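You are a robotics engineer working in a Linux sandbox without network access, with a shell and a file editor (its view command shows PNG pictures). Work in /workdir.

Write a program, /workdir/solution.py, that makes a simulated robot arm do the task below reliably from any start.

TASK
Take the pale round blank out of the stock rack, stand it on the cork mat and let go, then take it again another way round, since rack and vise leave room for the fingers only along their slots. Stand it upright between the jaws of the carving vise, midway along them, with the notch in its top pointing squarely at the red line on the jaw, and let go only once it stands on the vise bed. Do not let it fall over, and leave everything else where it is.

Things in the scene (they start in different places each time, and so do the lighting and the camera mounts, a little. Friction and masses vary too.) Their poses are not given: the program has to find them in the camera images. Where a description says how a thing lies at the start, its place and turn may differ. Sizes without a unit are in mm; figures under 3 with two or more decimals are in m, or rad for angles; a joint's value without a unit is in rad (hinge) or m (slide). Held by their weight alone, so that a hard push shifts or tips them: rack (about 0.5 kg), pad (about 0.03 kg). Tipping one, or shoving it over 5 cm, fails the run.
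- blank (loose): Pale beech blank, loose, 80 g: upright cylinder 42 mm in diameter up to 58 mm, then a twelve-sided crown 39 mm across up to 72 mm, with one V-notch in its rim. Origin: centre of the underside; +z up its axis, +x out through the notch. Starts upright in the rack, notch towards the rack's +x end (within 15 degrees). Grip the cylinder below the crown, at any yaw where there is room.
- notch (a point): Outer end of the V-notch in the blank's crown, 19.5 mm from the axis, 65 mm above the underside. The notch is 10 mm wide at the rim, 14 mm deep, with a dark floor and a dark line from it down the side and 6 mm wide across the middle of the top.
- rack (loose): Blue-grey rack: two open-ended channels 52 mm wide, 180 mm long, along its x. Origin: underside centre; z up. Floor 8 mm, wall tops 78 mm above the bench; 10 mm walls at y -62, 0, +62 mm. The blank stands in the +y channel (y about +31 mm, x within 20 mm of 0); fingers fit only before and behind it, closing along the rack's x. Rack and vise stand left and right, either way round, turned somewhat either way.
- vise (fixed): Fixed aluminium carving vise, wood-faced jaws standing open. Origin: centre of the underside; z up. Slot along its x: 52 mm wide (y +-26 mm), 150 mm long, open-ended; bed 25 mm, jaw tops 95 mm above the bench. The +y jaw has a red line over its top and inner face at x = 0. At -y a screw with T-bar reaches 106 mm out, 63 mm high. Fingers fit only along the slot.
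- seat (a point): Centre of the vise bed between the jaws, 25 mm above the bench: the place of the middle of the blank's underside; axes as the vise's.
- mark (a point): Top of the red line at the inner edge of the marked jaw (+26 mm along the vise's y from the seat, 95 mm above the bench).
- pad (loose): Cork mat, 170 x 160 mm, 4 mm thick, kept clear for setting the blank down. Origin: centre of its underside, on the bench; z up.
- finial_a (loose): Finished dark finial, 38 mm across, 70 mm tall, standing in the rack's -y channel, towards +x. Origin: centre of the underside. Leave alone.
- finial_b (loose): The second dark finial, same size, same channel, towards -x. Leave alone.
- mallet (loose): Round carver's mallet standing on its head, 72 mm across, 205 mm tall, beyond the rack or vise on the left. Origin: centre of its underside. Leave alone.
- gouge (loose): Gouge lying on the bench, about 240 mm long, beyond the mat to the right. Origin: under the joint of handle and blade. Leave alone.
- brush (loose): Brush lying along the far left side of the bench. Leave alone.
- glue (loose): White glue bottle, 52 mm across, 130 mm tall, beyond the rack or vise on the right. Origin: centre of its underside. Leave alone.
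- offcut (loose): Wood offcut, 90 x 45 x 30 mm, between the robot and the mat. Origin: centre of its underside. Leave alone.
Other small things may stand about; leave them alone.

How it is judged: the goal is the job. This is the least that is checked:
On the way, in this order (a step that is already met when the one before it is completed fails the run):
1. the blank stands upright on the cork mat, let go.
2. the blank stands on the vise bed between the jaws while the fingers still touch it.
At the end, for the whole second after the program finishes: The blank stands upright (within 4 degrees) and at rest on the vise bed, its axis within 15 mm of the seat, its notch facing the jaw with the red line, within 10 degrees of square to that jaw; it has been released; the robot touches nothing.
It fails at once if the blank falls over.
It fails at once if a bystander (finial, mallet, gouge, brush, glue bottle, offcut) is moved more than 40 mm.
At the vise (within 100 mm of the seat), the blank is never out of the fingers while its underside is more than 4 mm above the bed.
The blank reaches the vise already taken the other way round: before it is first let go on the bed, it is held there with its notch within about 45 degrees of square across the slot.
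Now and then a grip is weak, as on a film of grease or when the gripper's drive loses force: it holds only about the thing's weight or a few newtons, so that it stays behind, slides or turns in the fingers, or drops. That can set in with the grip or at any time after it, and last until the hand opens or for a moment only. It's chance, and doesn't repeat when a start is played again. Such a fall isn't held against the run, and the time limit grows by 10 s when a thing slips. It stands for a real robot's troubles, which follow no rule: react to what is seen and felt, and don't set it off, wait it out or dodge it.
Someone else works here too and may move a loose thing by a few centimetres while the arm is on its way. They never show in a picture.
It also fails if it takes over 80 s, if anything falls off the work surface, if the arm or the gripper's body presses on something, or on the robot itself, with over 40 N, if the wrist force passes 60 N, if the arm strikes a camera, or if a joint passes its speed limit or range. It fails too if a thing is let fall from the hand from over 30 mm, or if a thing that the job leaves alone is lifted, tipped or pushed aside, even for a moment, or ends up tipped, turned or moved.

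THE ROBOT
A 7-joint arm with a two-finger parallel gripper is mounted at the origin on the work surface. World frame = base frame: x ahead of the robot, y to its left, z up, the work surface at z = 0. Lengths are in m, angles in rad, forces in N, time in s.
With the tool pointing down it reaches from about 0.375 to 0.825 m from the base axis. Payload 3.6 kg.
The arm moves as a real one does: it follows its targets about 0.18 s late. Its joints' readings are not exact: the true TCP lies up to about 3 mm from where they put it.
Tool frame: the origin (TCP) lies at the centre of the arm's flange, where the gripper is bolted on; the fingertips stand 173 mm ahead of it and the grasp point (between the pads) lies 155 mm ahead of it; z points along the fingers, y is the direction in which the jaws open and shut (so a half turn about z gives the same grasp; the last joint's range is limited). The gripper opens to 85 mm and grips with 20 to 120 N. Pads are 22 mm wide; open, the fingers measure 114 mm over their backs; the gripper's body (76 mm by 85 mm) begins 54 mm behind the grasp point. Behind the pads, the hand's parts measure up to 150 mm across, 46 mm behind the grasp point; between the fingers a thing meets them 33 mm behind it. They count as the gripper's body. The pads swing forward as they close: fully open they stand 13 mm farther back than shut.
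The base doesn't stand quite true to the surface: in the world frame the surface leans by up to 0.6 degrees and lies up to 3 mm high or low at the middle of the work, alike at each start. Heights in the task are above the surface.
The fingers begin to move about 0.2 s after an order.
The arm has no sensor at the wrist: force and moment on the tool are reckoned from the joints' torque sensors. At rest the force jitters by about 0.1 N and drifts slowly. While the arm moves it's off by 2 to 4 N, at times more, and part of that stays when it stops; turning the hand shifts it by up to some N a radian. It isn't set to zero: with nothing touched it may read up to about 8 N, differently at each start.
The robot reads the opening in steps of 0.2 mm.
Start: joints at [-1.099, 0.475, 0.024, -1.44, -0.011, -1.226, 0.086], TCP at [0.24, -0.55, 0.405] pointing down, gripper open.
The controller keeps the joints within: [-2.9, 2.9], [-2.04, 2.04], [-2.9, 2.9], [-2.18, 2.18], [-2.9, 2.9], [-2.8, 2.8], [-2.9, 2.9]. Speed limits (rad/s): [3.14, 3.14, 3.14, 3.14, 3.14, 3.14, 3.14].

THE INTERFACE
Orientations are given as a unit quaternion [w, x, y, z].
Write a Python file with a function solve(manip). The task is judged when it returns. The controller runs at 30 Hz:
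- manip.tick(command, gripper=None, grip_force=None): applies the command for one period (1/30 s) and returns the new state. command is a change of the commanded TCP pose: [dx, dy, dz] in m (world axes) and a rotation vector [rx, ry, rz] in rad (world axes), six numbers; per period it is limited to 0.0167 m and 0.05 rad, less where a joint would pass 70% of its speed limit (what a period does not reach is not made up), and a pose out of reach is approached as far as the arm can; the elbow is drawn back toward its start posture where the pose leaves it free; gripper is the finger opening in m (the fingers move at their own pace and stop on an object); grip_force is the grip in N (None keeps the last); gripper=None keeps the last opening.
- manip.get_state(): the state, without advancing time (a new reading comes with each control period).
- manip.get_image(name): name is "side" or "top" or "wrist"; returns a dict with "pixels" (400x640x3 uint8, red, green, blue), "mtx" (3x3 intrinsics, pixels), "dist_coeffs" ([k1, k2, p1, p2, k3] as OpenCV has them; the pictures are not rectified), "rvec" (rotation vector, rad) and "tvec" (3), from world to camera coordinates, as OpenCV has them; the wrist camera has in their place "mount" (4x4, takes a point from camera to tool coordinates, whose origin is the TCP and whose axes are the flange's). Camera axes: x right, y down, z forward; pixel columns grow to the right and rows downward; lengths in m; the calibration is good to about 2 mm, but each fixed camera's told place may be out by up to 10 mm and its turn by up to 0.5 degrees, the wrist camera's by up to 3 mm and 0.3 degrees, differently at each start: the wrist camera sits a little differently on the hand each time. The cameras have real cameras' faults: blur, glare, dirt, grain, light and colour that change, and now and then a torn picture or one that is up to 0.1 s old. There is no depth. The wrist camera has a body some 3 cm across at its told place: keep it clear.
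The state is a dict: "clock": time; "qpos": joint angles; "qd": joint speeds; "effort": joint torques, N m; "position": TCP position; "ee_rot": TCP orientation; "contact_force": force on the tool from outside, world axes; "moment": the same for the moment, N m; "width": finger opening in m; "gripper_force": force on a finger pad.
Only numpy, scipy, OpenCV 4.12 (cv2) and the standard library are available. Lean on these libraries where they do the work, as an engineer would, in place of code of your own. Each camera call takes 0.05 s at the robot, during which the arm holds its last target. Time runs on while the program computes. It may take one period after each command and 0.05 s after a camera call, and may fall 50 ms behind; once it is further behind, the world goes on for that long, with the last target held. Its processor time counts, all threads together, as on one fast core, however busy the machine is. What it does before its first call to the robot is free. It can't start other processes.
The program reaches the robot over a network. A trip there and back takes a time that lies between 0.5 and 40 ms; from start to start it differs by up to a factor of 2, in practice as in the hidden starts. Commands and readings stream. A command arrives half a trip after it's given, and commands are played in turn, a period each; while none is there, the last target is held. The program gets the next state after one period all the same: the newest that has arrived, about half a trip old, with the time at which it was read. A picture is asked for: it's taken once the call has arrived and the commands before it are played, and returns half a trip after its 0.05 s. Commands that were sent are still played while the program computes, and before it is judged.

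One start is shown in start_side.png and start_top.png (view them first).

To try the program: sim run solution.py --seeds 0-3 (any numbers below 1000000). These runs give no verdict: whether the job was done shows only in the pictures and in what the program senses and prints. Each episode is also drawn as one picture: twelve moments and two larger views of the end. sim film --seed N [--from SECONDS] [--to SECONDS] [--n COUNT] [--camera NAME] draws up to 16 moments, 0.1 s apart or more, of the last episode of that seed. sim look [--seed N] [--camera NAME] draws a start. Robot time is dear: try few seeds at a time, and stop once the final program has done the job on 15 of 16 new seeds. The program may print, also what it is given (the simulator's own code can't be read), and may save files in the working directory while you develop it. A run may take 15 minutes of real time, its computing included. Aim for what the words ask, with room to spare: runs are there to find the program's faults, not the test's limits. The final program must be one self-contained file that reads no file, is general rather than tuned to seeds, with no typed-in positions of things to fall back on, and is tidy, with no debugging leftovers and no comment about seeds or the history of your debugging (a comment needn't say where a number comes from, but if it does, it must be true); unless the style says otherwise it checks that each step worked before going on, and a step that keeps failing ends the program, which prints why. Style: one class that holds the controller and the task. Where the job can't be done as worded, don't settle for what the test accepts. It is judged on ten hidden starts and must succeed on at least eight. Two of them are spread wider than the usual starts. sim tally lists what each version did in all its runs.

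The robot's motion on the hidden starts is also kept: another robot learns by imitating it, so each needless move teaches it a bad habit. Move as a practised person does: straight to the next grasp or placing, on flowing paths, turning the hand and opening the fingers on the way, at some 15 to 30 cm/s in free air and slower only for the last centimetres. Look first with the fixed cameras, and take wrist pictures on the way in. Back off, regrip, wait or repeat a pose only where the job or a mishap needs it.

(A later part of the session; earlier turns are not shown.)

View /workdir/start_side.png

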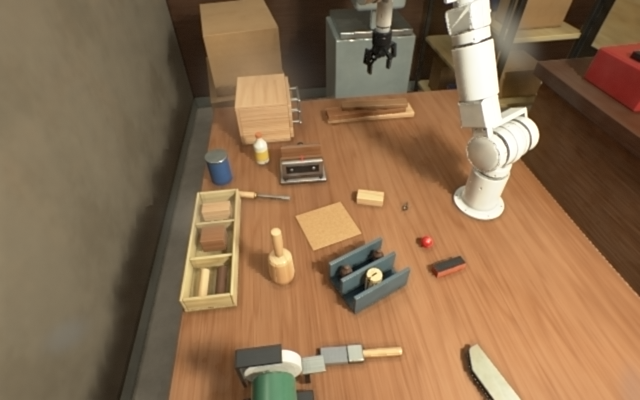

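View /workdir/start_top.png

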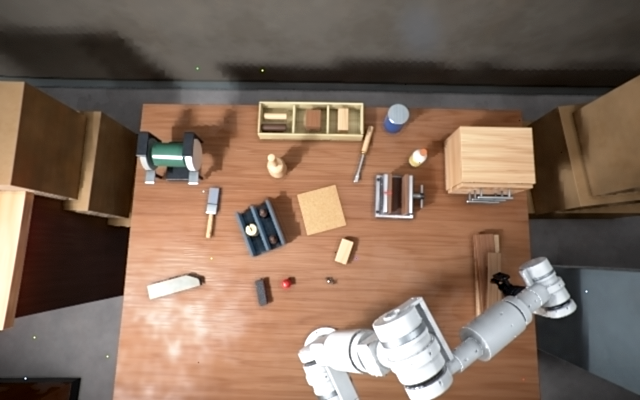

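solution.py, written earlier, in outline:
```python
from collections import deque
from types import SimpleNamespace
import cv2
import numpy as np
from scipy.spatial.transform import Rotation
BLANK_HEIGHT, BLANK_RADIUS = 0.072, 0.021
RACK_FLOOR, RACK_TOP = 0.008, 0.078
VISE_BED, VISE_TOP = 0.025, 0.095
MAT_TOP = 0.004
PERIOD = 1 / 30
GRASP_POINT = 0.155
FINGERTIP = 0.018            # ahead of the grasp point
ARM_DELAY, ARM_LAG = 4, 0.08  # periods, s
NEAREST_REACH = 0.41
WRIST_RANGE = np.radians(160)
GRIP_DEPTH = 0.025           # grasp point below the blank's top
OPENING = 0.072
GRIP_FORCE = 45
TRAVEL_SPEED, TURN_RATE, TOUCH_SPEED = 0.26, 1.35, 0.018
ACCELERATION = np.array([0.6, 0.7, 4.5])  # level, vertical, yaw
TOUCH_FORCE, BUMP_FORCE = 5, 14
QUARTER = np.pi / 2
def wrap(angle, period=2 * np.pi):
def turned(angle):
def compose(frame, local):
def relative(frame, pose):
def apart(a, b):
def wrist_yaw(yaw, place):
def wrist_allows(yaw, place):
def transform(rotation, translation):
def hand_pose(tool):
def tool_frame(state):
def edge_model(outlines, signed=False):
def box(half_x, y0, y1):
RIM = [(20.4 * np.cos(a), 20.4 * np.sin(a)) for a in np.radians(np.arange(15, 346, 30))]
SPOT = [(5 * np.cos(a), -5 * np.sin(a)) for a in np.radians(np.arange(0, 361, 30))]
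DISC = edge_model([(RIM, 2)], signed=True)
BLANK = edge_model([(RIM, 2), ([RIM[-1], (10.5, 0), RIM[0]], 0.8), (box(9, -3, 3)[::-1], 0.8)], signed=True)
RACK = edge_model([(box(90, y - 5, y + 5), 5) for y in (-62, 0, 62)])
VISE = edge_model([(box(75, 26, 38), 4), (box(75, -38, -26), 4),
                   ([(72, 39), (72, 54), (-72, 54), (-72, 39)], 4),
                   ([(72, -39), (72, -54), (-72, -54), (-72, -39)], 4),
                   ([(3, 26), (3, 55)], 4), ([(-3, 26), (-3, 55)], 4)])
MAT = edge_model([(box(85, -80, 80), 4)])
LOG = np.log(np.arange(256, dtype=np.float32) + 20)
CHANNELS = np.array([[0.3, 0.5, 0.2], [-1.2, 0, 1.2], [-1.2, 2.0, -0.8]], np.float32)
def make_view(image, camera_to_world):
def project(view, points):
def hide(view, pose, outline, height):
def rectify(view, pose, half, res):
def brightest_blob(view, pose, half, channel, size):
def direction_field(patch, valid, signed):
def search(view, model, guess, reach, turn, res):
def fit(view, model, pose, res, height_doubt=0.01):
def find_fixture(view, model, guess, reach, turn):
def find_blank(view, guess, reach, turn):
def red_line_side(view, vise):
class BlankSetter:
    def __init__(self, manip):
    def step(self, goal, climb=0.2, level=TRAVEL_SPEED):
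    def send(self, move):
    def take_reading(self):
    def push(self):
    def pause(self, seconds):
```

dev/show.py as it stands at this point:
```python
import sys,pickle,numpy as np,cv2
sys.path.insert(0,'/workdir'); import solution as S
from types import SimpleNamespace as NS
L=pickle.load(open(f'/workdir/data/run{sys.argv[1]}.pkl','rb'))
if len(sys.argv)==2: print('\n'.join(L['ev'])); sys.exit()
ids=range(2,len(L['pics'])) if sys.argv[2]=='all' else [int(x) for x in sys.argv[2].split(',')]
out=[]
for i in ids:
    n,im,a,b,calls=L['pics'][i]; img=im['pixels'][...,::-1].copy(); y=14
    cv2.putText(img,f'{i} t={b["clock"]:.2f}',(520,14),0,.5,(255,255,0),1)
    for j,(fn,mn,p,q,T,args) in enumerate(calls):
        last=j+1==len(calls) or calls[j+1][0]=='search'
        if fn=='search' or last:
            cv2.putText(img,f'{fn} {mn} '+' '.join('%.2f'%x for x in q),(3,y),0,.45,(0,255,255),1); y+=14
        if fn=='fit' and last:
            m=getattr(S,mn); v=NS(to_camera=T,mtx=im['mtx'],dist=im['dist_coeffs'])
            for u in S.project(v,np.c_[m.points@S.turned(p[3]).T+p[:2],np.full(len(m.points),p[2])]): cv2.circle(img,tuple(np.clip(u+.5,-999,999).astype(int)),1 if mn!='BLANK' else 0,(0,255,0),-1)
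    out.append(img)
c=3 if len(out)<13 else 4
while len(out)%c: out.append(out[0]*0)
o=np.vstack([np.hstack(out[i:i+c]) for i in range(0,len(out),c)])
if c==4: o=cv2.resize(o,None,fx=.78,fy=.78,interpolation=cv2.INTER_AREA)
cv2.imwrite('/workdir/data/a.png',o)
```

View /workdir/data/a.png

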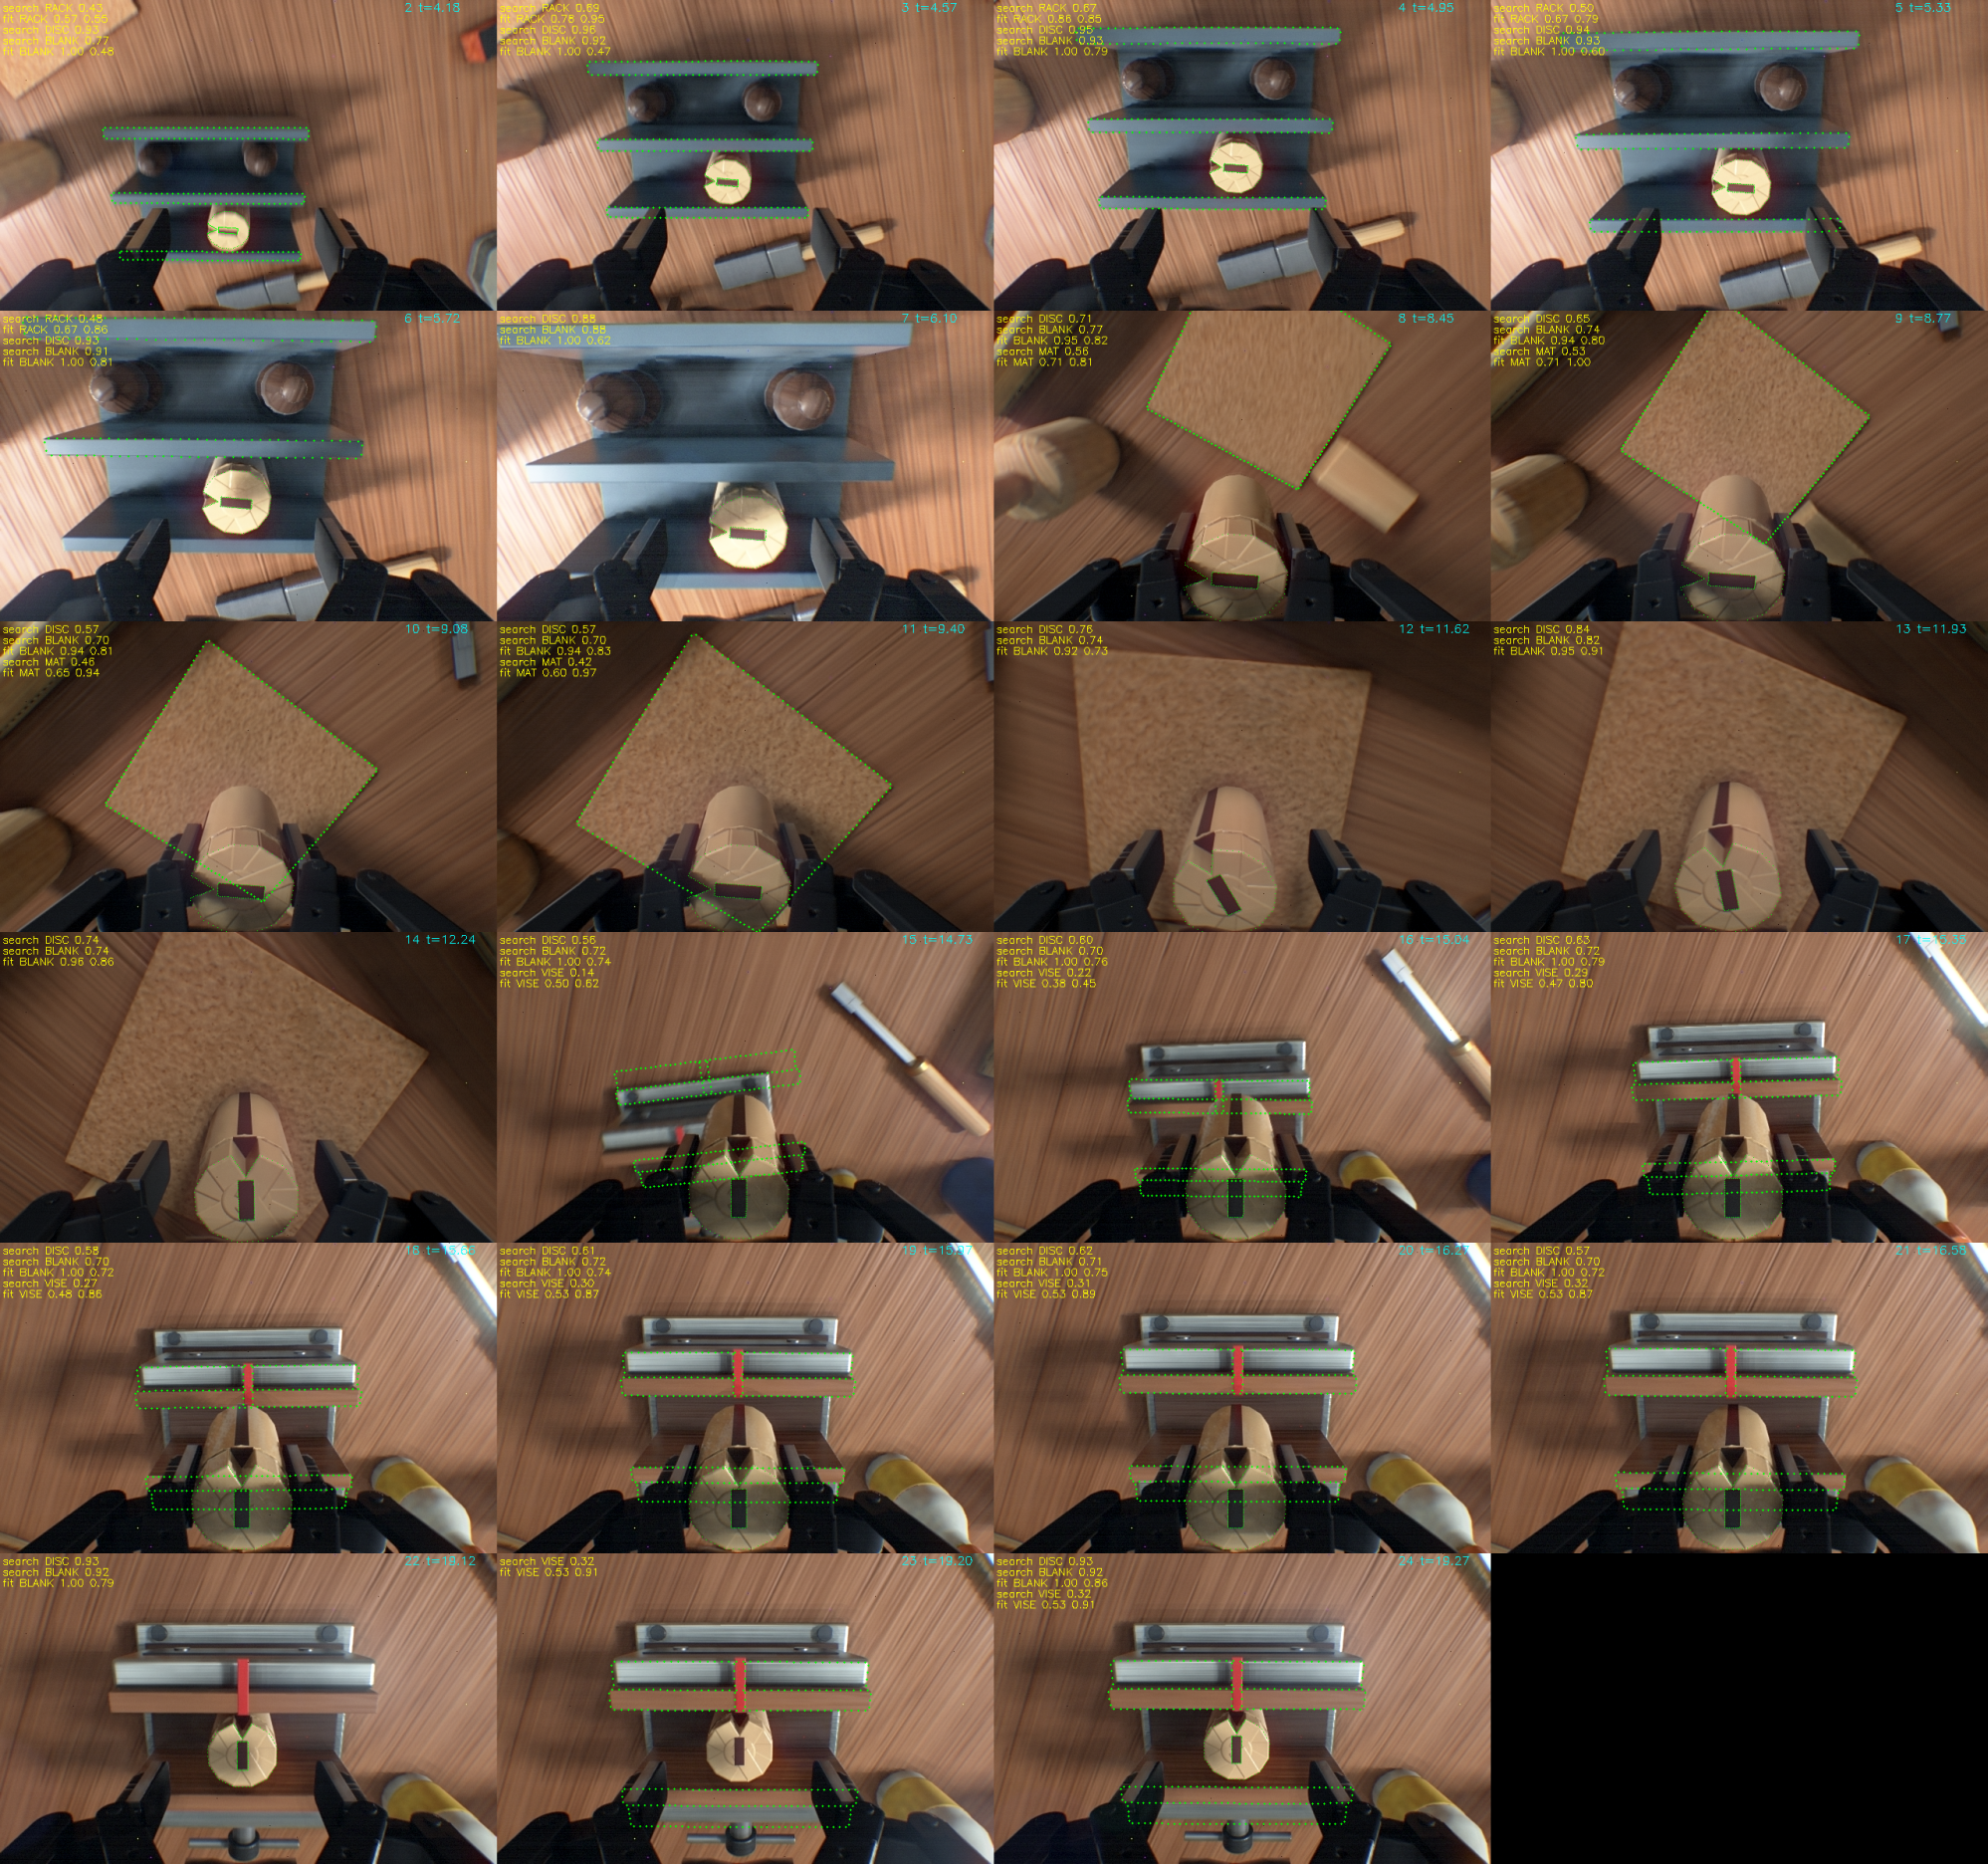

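```bash
cd /workdir; cat > dev/plot.py <<'E'
import sys,pickle,numpy as np,cv2
sys.path.insert(0,'/workdir'); import solution as S
L=pickle.load(open(f'/workdir/data/run{sys.argv[1]}.pkl','rb')); T=L['ticks']
t=np.array([x[2]['clock'] for x in T]); H=np.array([S.hand_pose(S.tool_frame(x[2])) for x in T]); C=np.array([x[3] for x in T]); U=np.array([x[0] for x in T])
V=np.gradient(H,t,axis=0); F=np.array([x[2]['contact_force'] for x in T])
rows=[('cmd vel xyz',U[:,:3]*30,-.3,.3),('vel xyz+norm',np.c_[V[:,:3],np.linalg.norm(V[:,:3],axis=1)],-.3,.3),('lateral vel zoom',np.c_[V[:,:2],U[:,:2]*30][:,[0,1]],-.05,.05),('z, yaw/10',np.c_[H[:,2],H[:,3]/10],-.25,.25),('force',F,-20,20),('width mm, grip N',np.array([[x[2]['width']*1e3,x[2]['gripper_force']] for x in T]),0,90)]
W=1900;h=200; img=np.full((h*len(rows),W,3),255,'u1'); X=lambda t_:(t_/t[-1]*(W-1)).astype(int)
for s in range(int(t[-1])+1): x=int(s/t[-1]*W); cv2.line(img,(x,0),(x,9999),(225,225,225)); cv2.putText(img,str(s),(x,h*len(rows)-4),0,.45,(0,0,0))
for p in L['pics']: x=int(p[3]['clock']/t[-1]*W); cv2.line(img,(x,h-10),(x,h+10),(0,140,255),2)
for r,(n,Y,lo,hi) in enumerate(rows):
    f=lambda y:(r*h+np.clip((hi-y)/(hi-lo),0,1)*h).astype(int)
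    cv2.line(img,(0,int(f(np.array(0.)))),(W,int(f(np.array(0.)))),(180,180,180)); cv2.putText(img,f'{n} {lo}..{hi}',(2,r*h+14),0,.5,(0,0,0))
    for k in range(Y.shape[1]): cv2.polylines(img,[np.c_[X(t),f(Y[:,k])].astype('i4')],False,[(0,0,220),(0,160,0),(220,0,0),(0,0,0)][k],1,cv2.LINE_AA)
cv2.imwrite('/workdir/data/b.png',img)
E
python3 dev/plot.py 1; python3 - <<'E'
import sys,pickle,numpy as np
import solution as S
np.set_printoptions(precision=1,suppress=True,linewidth=170)
L=pickle.load(open('data/run1.pkl','rb')); T=L['ticks']; c=np.zeros(3)
for u,g,s,C in T:
    c+=u[:3]; H=S.hand_pose(S.tool_frame(s))
    if 4.5<s['clock']<6.6 or 9.2<s['clock']<11: print('%.2f'%s['clock'],(c+[.24,-.55,.25])*1e3,C[:3]*1e3,H[:3]*1e3,(s['position']-[0,0,.155])*1e3,s['contact_force'])
E
```

View /workdir/data/b.png

```text
4.67 [531.6 366.  176.6] [532.4 366.1 182. ] [525.4 363.  184.2] [525.5 362.8 184.2] [-1.7 -0.7 -1.4]
4.70 [532.8 365.9 173. ] [534.2 366.7 178.3] [526.  364.4 182.8] [526.2 364.2 182.8] [-2.8 -1.4 -1.2]
4.73 [533.4 365.2 169.3] [535.3 366.6 174.6] [526.8 365.2 181.8] [527.  365.  181.8] [-1.9 -1.2 -0.9]
4.77 [533.2 364.3 165.6] [535.7 366.  171. ] [528.  365.6 180.6] [528.  365.4 180.6] [-2.1 -0.9  1.4]
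4.80 [533.2 363.6 162. ] [535.3 365.1 167.3] [529.2 365.8 179. ] [529.1 365.6 179. ] [-0.2 -0.9  0.9]
4.83 [533.3 363.1 158.3] [535.1 364.4 163.6] [530.2 365.9 176.8] [530.1 365.7 176.8] [-1.4 -1.9  1.7]
4.87 [533.4 362.9 154.6] [535. 364. 160.] [531.3 365.8 174.4] [531.1 365.6 174.4] [-1.5 -3.1  0.6]
5.05 [533.6 362.8 151. ] [535.  363.7 156.3] [534.8 363.  159.9] [534.3 362.9 159.9] [-2.2 -1.  -0. ]
5.08 [533.7 362.8 147.3] [535.3 363.4 152.6] [534.9 362.3 158.4] [534.5 362.2 158.4] [-2.4 -1.1 -0.4]
5.12 [533.7 362.9 143.6] [535.4 363.2 149. ] [535.2 361.7 157.2] [534.9 361.6 157.2] [-1.2 -0.7  1.6]
5.15 [533.7 363.2 140. ] [535.5 363.  145.3] [535.6 361.2 155.9] [535.2 361.1 155.9] [-1.2 -0.6  2.1]
5.18 [533.6 363.4 136.3] [535.6 362.9 141.6] [536.  360.7 154. ] [535.6 360.5 154. ] [-2.4 -1.2  1.6]
5.22 [533.6 363.7 132.6] [535.6 362.9 137.9] [536.3 360.1 151.7] [535.9 359.9 151.7] [-0.8 -0.3  0.6]
5.25 [533.5 364.  129. ] [535.7 362.8 134.3] [536.6 359.5 148.9] [536.2 359.4 148.9] [-1.9 -1.   0.2]
5.43 [533.2 364.7 125.3] [535.7 362.1 130.6] [533.6 363.2 133. ] [533.7 363.1 133. ] [-2.6 -4.2 -0.8]
5.47 [533.2 365.  121.6] [535.1 363.  126.9] [532.9 364.2 131.6] [533.  364.1 131.6] [-2.  -2.9 -0.2]
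5.50 [533.4 365.  118. ] [534.8 363.7 123.3] [532.4 365.2 130.6] [532.4 365.1 130.6] [-2.  -2.9 -0.5]
5.53 [533.7 364.8 114.3] [534.6 364.1 119.6] [532.  366.2 129.4] [532.  366.  129.4] [-0.4 -1.2  0.2]
5.57 [534.  364.5 110.6] [534.4 364.4 115.9] [531.6 367.  127.7] [531.5 366.9 127.7] [-1.  -2.1  0.6]
5.60 [534.3 364.1 107. ] [534.4 364.5 112.3] [531.2 367.8 125.5] [531.1 367.7 125.5] [-4.9 -0.9 -0.1]
5.63 [534.6 363.7 103.3] [534.4 364.6 108.6] [530.8 368.5 122.7] [530.7 368.3 122.7] [-2.9 -2.7  0.8]
5.82 [535.5 362.7  99.6] [533.7 365.4 104.9] [532.9 365.  107.2] [533.  365.  107.2] [-1.8 -2.6 -1.5]
5.85 [536.1 362.   96. ] [534.5 364.2 101.3] [533.4 364.3 105.8] [533.6 364.3 105.8] [-2.6 -3.1 -0.9]
5.88 [536.5 361.6  92.3] [535.1 363.4  97.6] [534.1 363.6 104.8] [534.2 363.6 104.8] [-3.1 -1.2 -0.5]
5.92 [536.7 361.5  88.6] [535.6 362.8  93.9] [534.9 363.  103.7] [534.8 363.  103.7] [-3.1 -0.8  1. ]
5.95 [536.7 361.6  85. ] [536.  362.4  90.3] [535.5 362.4 102. ] [535.4 362.3 102. ] [-3.3 -1.  -0. ]
5.98 [536.6 361.8  81.3] [536.2 362.2  86.6] [536.1 361.7  99.7] [536.  361.6  99.7] [-4.9 -2.8 -0. ]
6.02 [536.5 361.9  77.6] [536.2 362.2  82.9] [536.6 361.   97. ] [536.5 360.9  97. ] [-1.2 -1.6 -1.3]
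6.13 [535.9 362.1  74. ] [536.7 361.4  79.2] [538.1 358.6  86. ] [538.1 358.7  86. ] [-2.3 -2.2 -1.8]
6.17 [535.5 362.4  70.3] [536.4 361.1  75.6] [537.7 358.6  83.4] [537.8 358.8  83.4] [-3.  -3.9 -0.4]
6.20 [535.2 362.7  66.8] [536.1 361.1  71.9] [537.3 359.2  81.4] [537.5 359.3  81.4] [-4.2 -1.2 -0.3]
6.23 [535.  363.   63.9] [535.8 361.2  68.4] [537.1 359.9  79.4] [537.2 359.9  79.4] [-2.1 -1.1  0.2]
6.27 [534.9 363.2  61.6] [535.7 361.4  65.5] [536.9 360.5  77.3] [536.9 360.5  77.3] [-3.5 -1.6 -0.4]
6.30 [534.9 363.2  59.8] [535.6 361.6  63.2] [536.5 361.   74.7] [536.5 360.9  74.7] [-3.  -1.  -0.7]
6.33 [534.9 363.3  58.4] [535.5 361.7  61.4] [536.1 361.4  72. ] [536.1 361.3  72. ] [-2.5 -1.7 -0.3]
6.37 [534.9 363.2  57.5] [535.4 361.8  60. ] [535.7 361.8  69.3] [535.7 361.8  69.3] [-1.6 -3.3 -1.4]
6.40 [534.9 363.2  56.9] [535.4 361.9  59.1] [535.3 362.1  66.7] [535.3 362.1  66.7] [-3.5 -1.8  0.8]
6.43 [534.9 363.2  56.9] [535.4 361.9  58.5] [534.9 362.4  64.4] [535.  362.4  64.4] [-1.3 -0.6 -1.3]
6.47 [535.  363.1  56.9] [535.3 362.   58.5] [534.7 362.7  62.4] [534.8 362.7  62.4] [-0.5 -2.5 -1.6]
6.50 [535.1 363.   56.9] [535.2 362.1  58.5] [534.5 362.9  60.8] [534.6 362.9  60.8] [ 0.2 -3.2 -0.5]
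6.53 [535.1 362.9  56.9] [535.2 362.1  58.5] [534.4 363.   59.5] [534.5 363.   59.5] [-0.2 -2.1 -0.7]
6.57 [535.2 362.8  56.9] [535.2 362.1  58.5] [534.4 363.   58.6] [534.5 363.1  58.6] [ 0.3 -0.7 -1. ]
9.22 [669.8  82.1  74.4] [669.5  81.1  80. ] [671.1  78.8  97.9] [670.8  79.   97.9] [ 0.3  0.1 -0. ]
9.25 [669.6  82.3  70.3] [669.5  81.   75.2] [671.2  78.7  94.8] [670.8  78.9  94.8] [ 0.8 -0.3 -0.7]
9.28 [669.4  82.6  66.8] [669.5  81.   71.1] [671.1  79.   91.1] [670.8  79.2  91.1] [ 0.1  1.3 -0.6]
9.32 [669.3  82.9  63.8] [669.5  81.1  67.6] [670.9  79.5  87.1] [670.6  79.6  87.1] [0.7 0.2 0.5]
9.43 [669.1  83.   61.9] [669.4  81.4  64.6] [669.6  81.7  73. ] [669.6  81.6  73. ] [ 1.6 -2.  -1.6]
9.47 [669.  83.  61.] [669.2  81.7  62.7] [669.2  82.6  70.2] [669.3  82.5  70.2] [ 2.6 -1.7 -2.5]
9.50 [669.   82.9  60.4] [669.   81.9  61.8] [669.   83.8  68. ] [669.2  83.5  68. ] [ 1.7 -1.5 -0.2]
9.53 [669.   82.7  59.8] [668.9  82.1  61.2] [669.   84.8  66.3] [669.1  84.4  66.3] [ 0.3  0.4 -0.8]
9.57 [669.   82.4  59.2] [668.9  82.3  60.6] [668.9  85.4  64.9] [668.9  85.   64.9] [ 1.4 -0.6 -0.8]
9.60 [669.1  82.   58.6] [668.9  82.4  60. ] [668.7  85.9  63.6] [668.7  85.6  63.6] [ 1.4  0.5 -0.6]
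9.63 [669.1  81.6  58. ] [668.9  82.5  59.4] [668.6  86.4  62.5] [668.6  86.2  62.5] [ 0.2 -0.5 -0.1]
9.67 [669.2  81.2  57.4] [668.9  82.6  58.8] [668.4  86.9  61.6] [668.4  86.6  61.6] [ 2.1 -0.6 -0.4]
9.70 [669.2  80.8  56.8] [668.9  82.6  58.2] [668.3  87.3  60.8] [668.3  87.1  60.8] [1.8 0.4 0. ]
9.73 [669.3  80.3  56.2] [668.9  82.6  57.6] [668.3  87.6  60. ] [668.2  87.5  60. ] [0.8 0.2 0.6]
9.77 [669.3  79.9  55.6] [668.9  82.7  57. ] [668.2  87.8  59.3] [668.2  87.5  59.3] [-0.8  0.8  0.6]
9.80 [669.4  79.4  55. ] [668.9  82.7  56.4] [668.3  86.8  58.6] [668.3  86.6  58.6] [-1.5 -0.8 -0.2]
9.83 [669.5  79.   54.4] [668.9  82.5  55.8] [668.4  85.4  57.9] [668.3  85.3  57.9] [ 0.2 -1.2 -1.1]
9.87 [669.5  78.7  53.8] [668.9  82.2  55.1] [668.4  84.1  57.2] [668.4  84.   57.2] [ 0.  -1.  -2.5]
9.90 [669.5  78.6  53.2] [668.9  81.9  54.5] [668.5  82.9  56.5] [668.5  82.9  56.5] [-0.9  0.6 -2.1]
9.93 [669.6  78.6  52.6] [668.9  81.7  53.9] [668.5  81.7  55.8] [668.6  81.7  55.8] [-0.1 -0.6 -1.7]
9.97 [669.6  78.7  52. ] [668.9  81.5  53.3] [668.5  80.6  55.1] [668.6  80.6  55.1] [ 0.6 -1.5 -3.4]
10.00 [669.6  78.9  51.4] [668.9  81.3  52.7] [668.5  79.6  54.4] [668.7  79.6  54.4] [ 1.  -0.6 -2.4]
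10.03 [669.6  79.2  50.8] [668.9  81.2  52.1] [668.6  78.6  53.7] [668.7  78.6  53.7] [ 1.4 -0.7 -0.9]
10.07 [669.7  79.5  50.2] [668.9  81.   51.5] [668.6  77.6  53.1] [668.8  77.6  53.1] [0.8 0.1 5.5]
10.10 [669.7  79.5  50.2] [669.   81.3  50.9] [668.7  77.1  53. ] [668.9  77.1  53. ] [0.3 1.  9.1]
10.13 [669.7  79.5  50.2] [669.   81.3  50.9] [668.7  77.1  52.9] [668.8  77.1  52.9] [ 0.3  1.2 14.3]
10.17 [669.7  79.5  52.1] [669.   81.3  50.9] [668.6  77.2  52.9] [668.8  77.4  52.9] [ 1.5 -0.9 15.8]
10.20 [669.7  79.5  52.1] [669.   81.3  52.9] [668.6  77.3  52.9] [668.8  77.7  52.9] [ 2.5 -1.4 15.8]
10.23 [669.7  79.5  52.1] [669.   81.3  52.9] [668.7  77.3  52.9] [668.8  77.9  52.9] [ 1.9 -1.9 14.7]
10.27 [669.7  79.5  52.1] [669.   81.3  52.9] [668.6  77.4  52.9] [668.8  78.   52.9] [ 2.2 -2.1 12.7]
10.30 [669.7  79.5  52.1] [669.   81.3  52.9] [668.7  77.4  52.9] [668.8  77.9  52.9] [ 2.2 -1.8 11.7]
10.33 [669.7  79.5  52.1] [669.   81.3  52.9] [668.6  77.3  52.9] [668.8  77.8  52.9] [ 1.9 -1.8 11.4]
10.37 [669.7  79.5  52.1] [669.   81.3  52.9] [668.7  77.3  52.9] [668.8  77.6  52.9] [ 2.  -1.  11.5]
10.40 [669.7  79.5  52.1] [669.   81.3  52.9] [668.7  77.2  52.9] [668.8  77.4  52.9] [ 2.4 -1.1  5.1]
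10.43 [669.7  79.8  52.1] [668.9  80.7  52.9] [668.5  77.3  52. ] [668.7  77.4  52. ] [2.  0.1 0.5]
10.47 [669.7  79.9  52.1] [668.9  81.   52.9] [668.2  77.2  51.3] [668.5  77.3  51.3] [2.5 0.6 0.3]
10.50 [669.7  80.   52.1] [669.   81.2  52.9] [668.   77.1  51. ] [668.4  77.2  51. ] [3.  1.3 1.3]
10.53 [670.   79.3  52.8] [669.   81.3  52.9] [667.8  77.   50.8] [668.3  77.1  50.8] [1.8 1.3 0.1]
10.57 [670.2  78.8  53.2] [669.3  80.5  53.6] [667.9  77.   50.7] [668.4  77.1  50.7] [ 1.8  1.1 -0.1]
10.60 [670.3  78.5  53.4] [669.5  80.   53.9] [668.2  77.1  50.8] [668.6  77.2  50.8] [ 2.7  1.  -0.8]
10.63 [670.4  78.3  53.5] [669.6  79.7  54.2] [668.5  77.3  51. ] [668.8  77.3  51. ] [ 1.7  0.2 -0.5]
10.67 [670.4  78.2  53.6] [669.7  79.6  54.3] [668.8  77.5  51.3] [669.   77.5  51.3] [ 1.6  0.  -0.3]
10.70 [670.5  78.2  53.6] [669.7  79.5  54.3] [669.   77.7  51.5] [669.2  77.7  51.5] [ 1.3 -0.1 -1.2]
10.73 [670.5  78.2  53.6] [669.7  79.4  54.3] [669.1  78.   51.6] [669.3  78.   51.6] [ 2.5 -1.3 -0.1]
10.77 [670.5  78.2  53.6] [669.7  79.4  54.4] [669.1  78.5  51.5] [669.3  78.4  51.5] [ 0.4 -1.3 -0.5]
10.80 [670.5  78.3  53.6] [669.7  79.2  54.3] [669.3  79.1  51.5] [669.5  79.   51.5] [ 2.1 -1.4 -0.1]
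10.83 [670.5  78.4  53.7] [669.7  79.2  54.3] [669.7  79.8  51.6] [669.9  79.7  51.6] [ 2.   0.5 -0.6]
10.87 [670.5  78.4  53.7] [669.7  79.4  54.3] [670.2  80.7  51.6] [670.3  80.6  51.6] [ 1.9 -0.5  0.2]
10.90 [670.5  78.3  53.8] [669.8  79.6  54.2] [670.8  81.8  51.5] [670.7  81.6  51.5] [ 1.2 -0.8 -0.5]
10.93 [670.4  78.1  53.9] [669.9  79.8  54.2] [670.9  82.7  51. ] [670.9  82.5  51. ] [ 1.1 -1.1 -1.2]
10.97 [670.3  77.8  53.9] [670.   80.1  54.2] [670.7  83.5  50.5] [670.8  83.2  50.5] [1.4 2.2 0.5]
```

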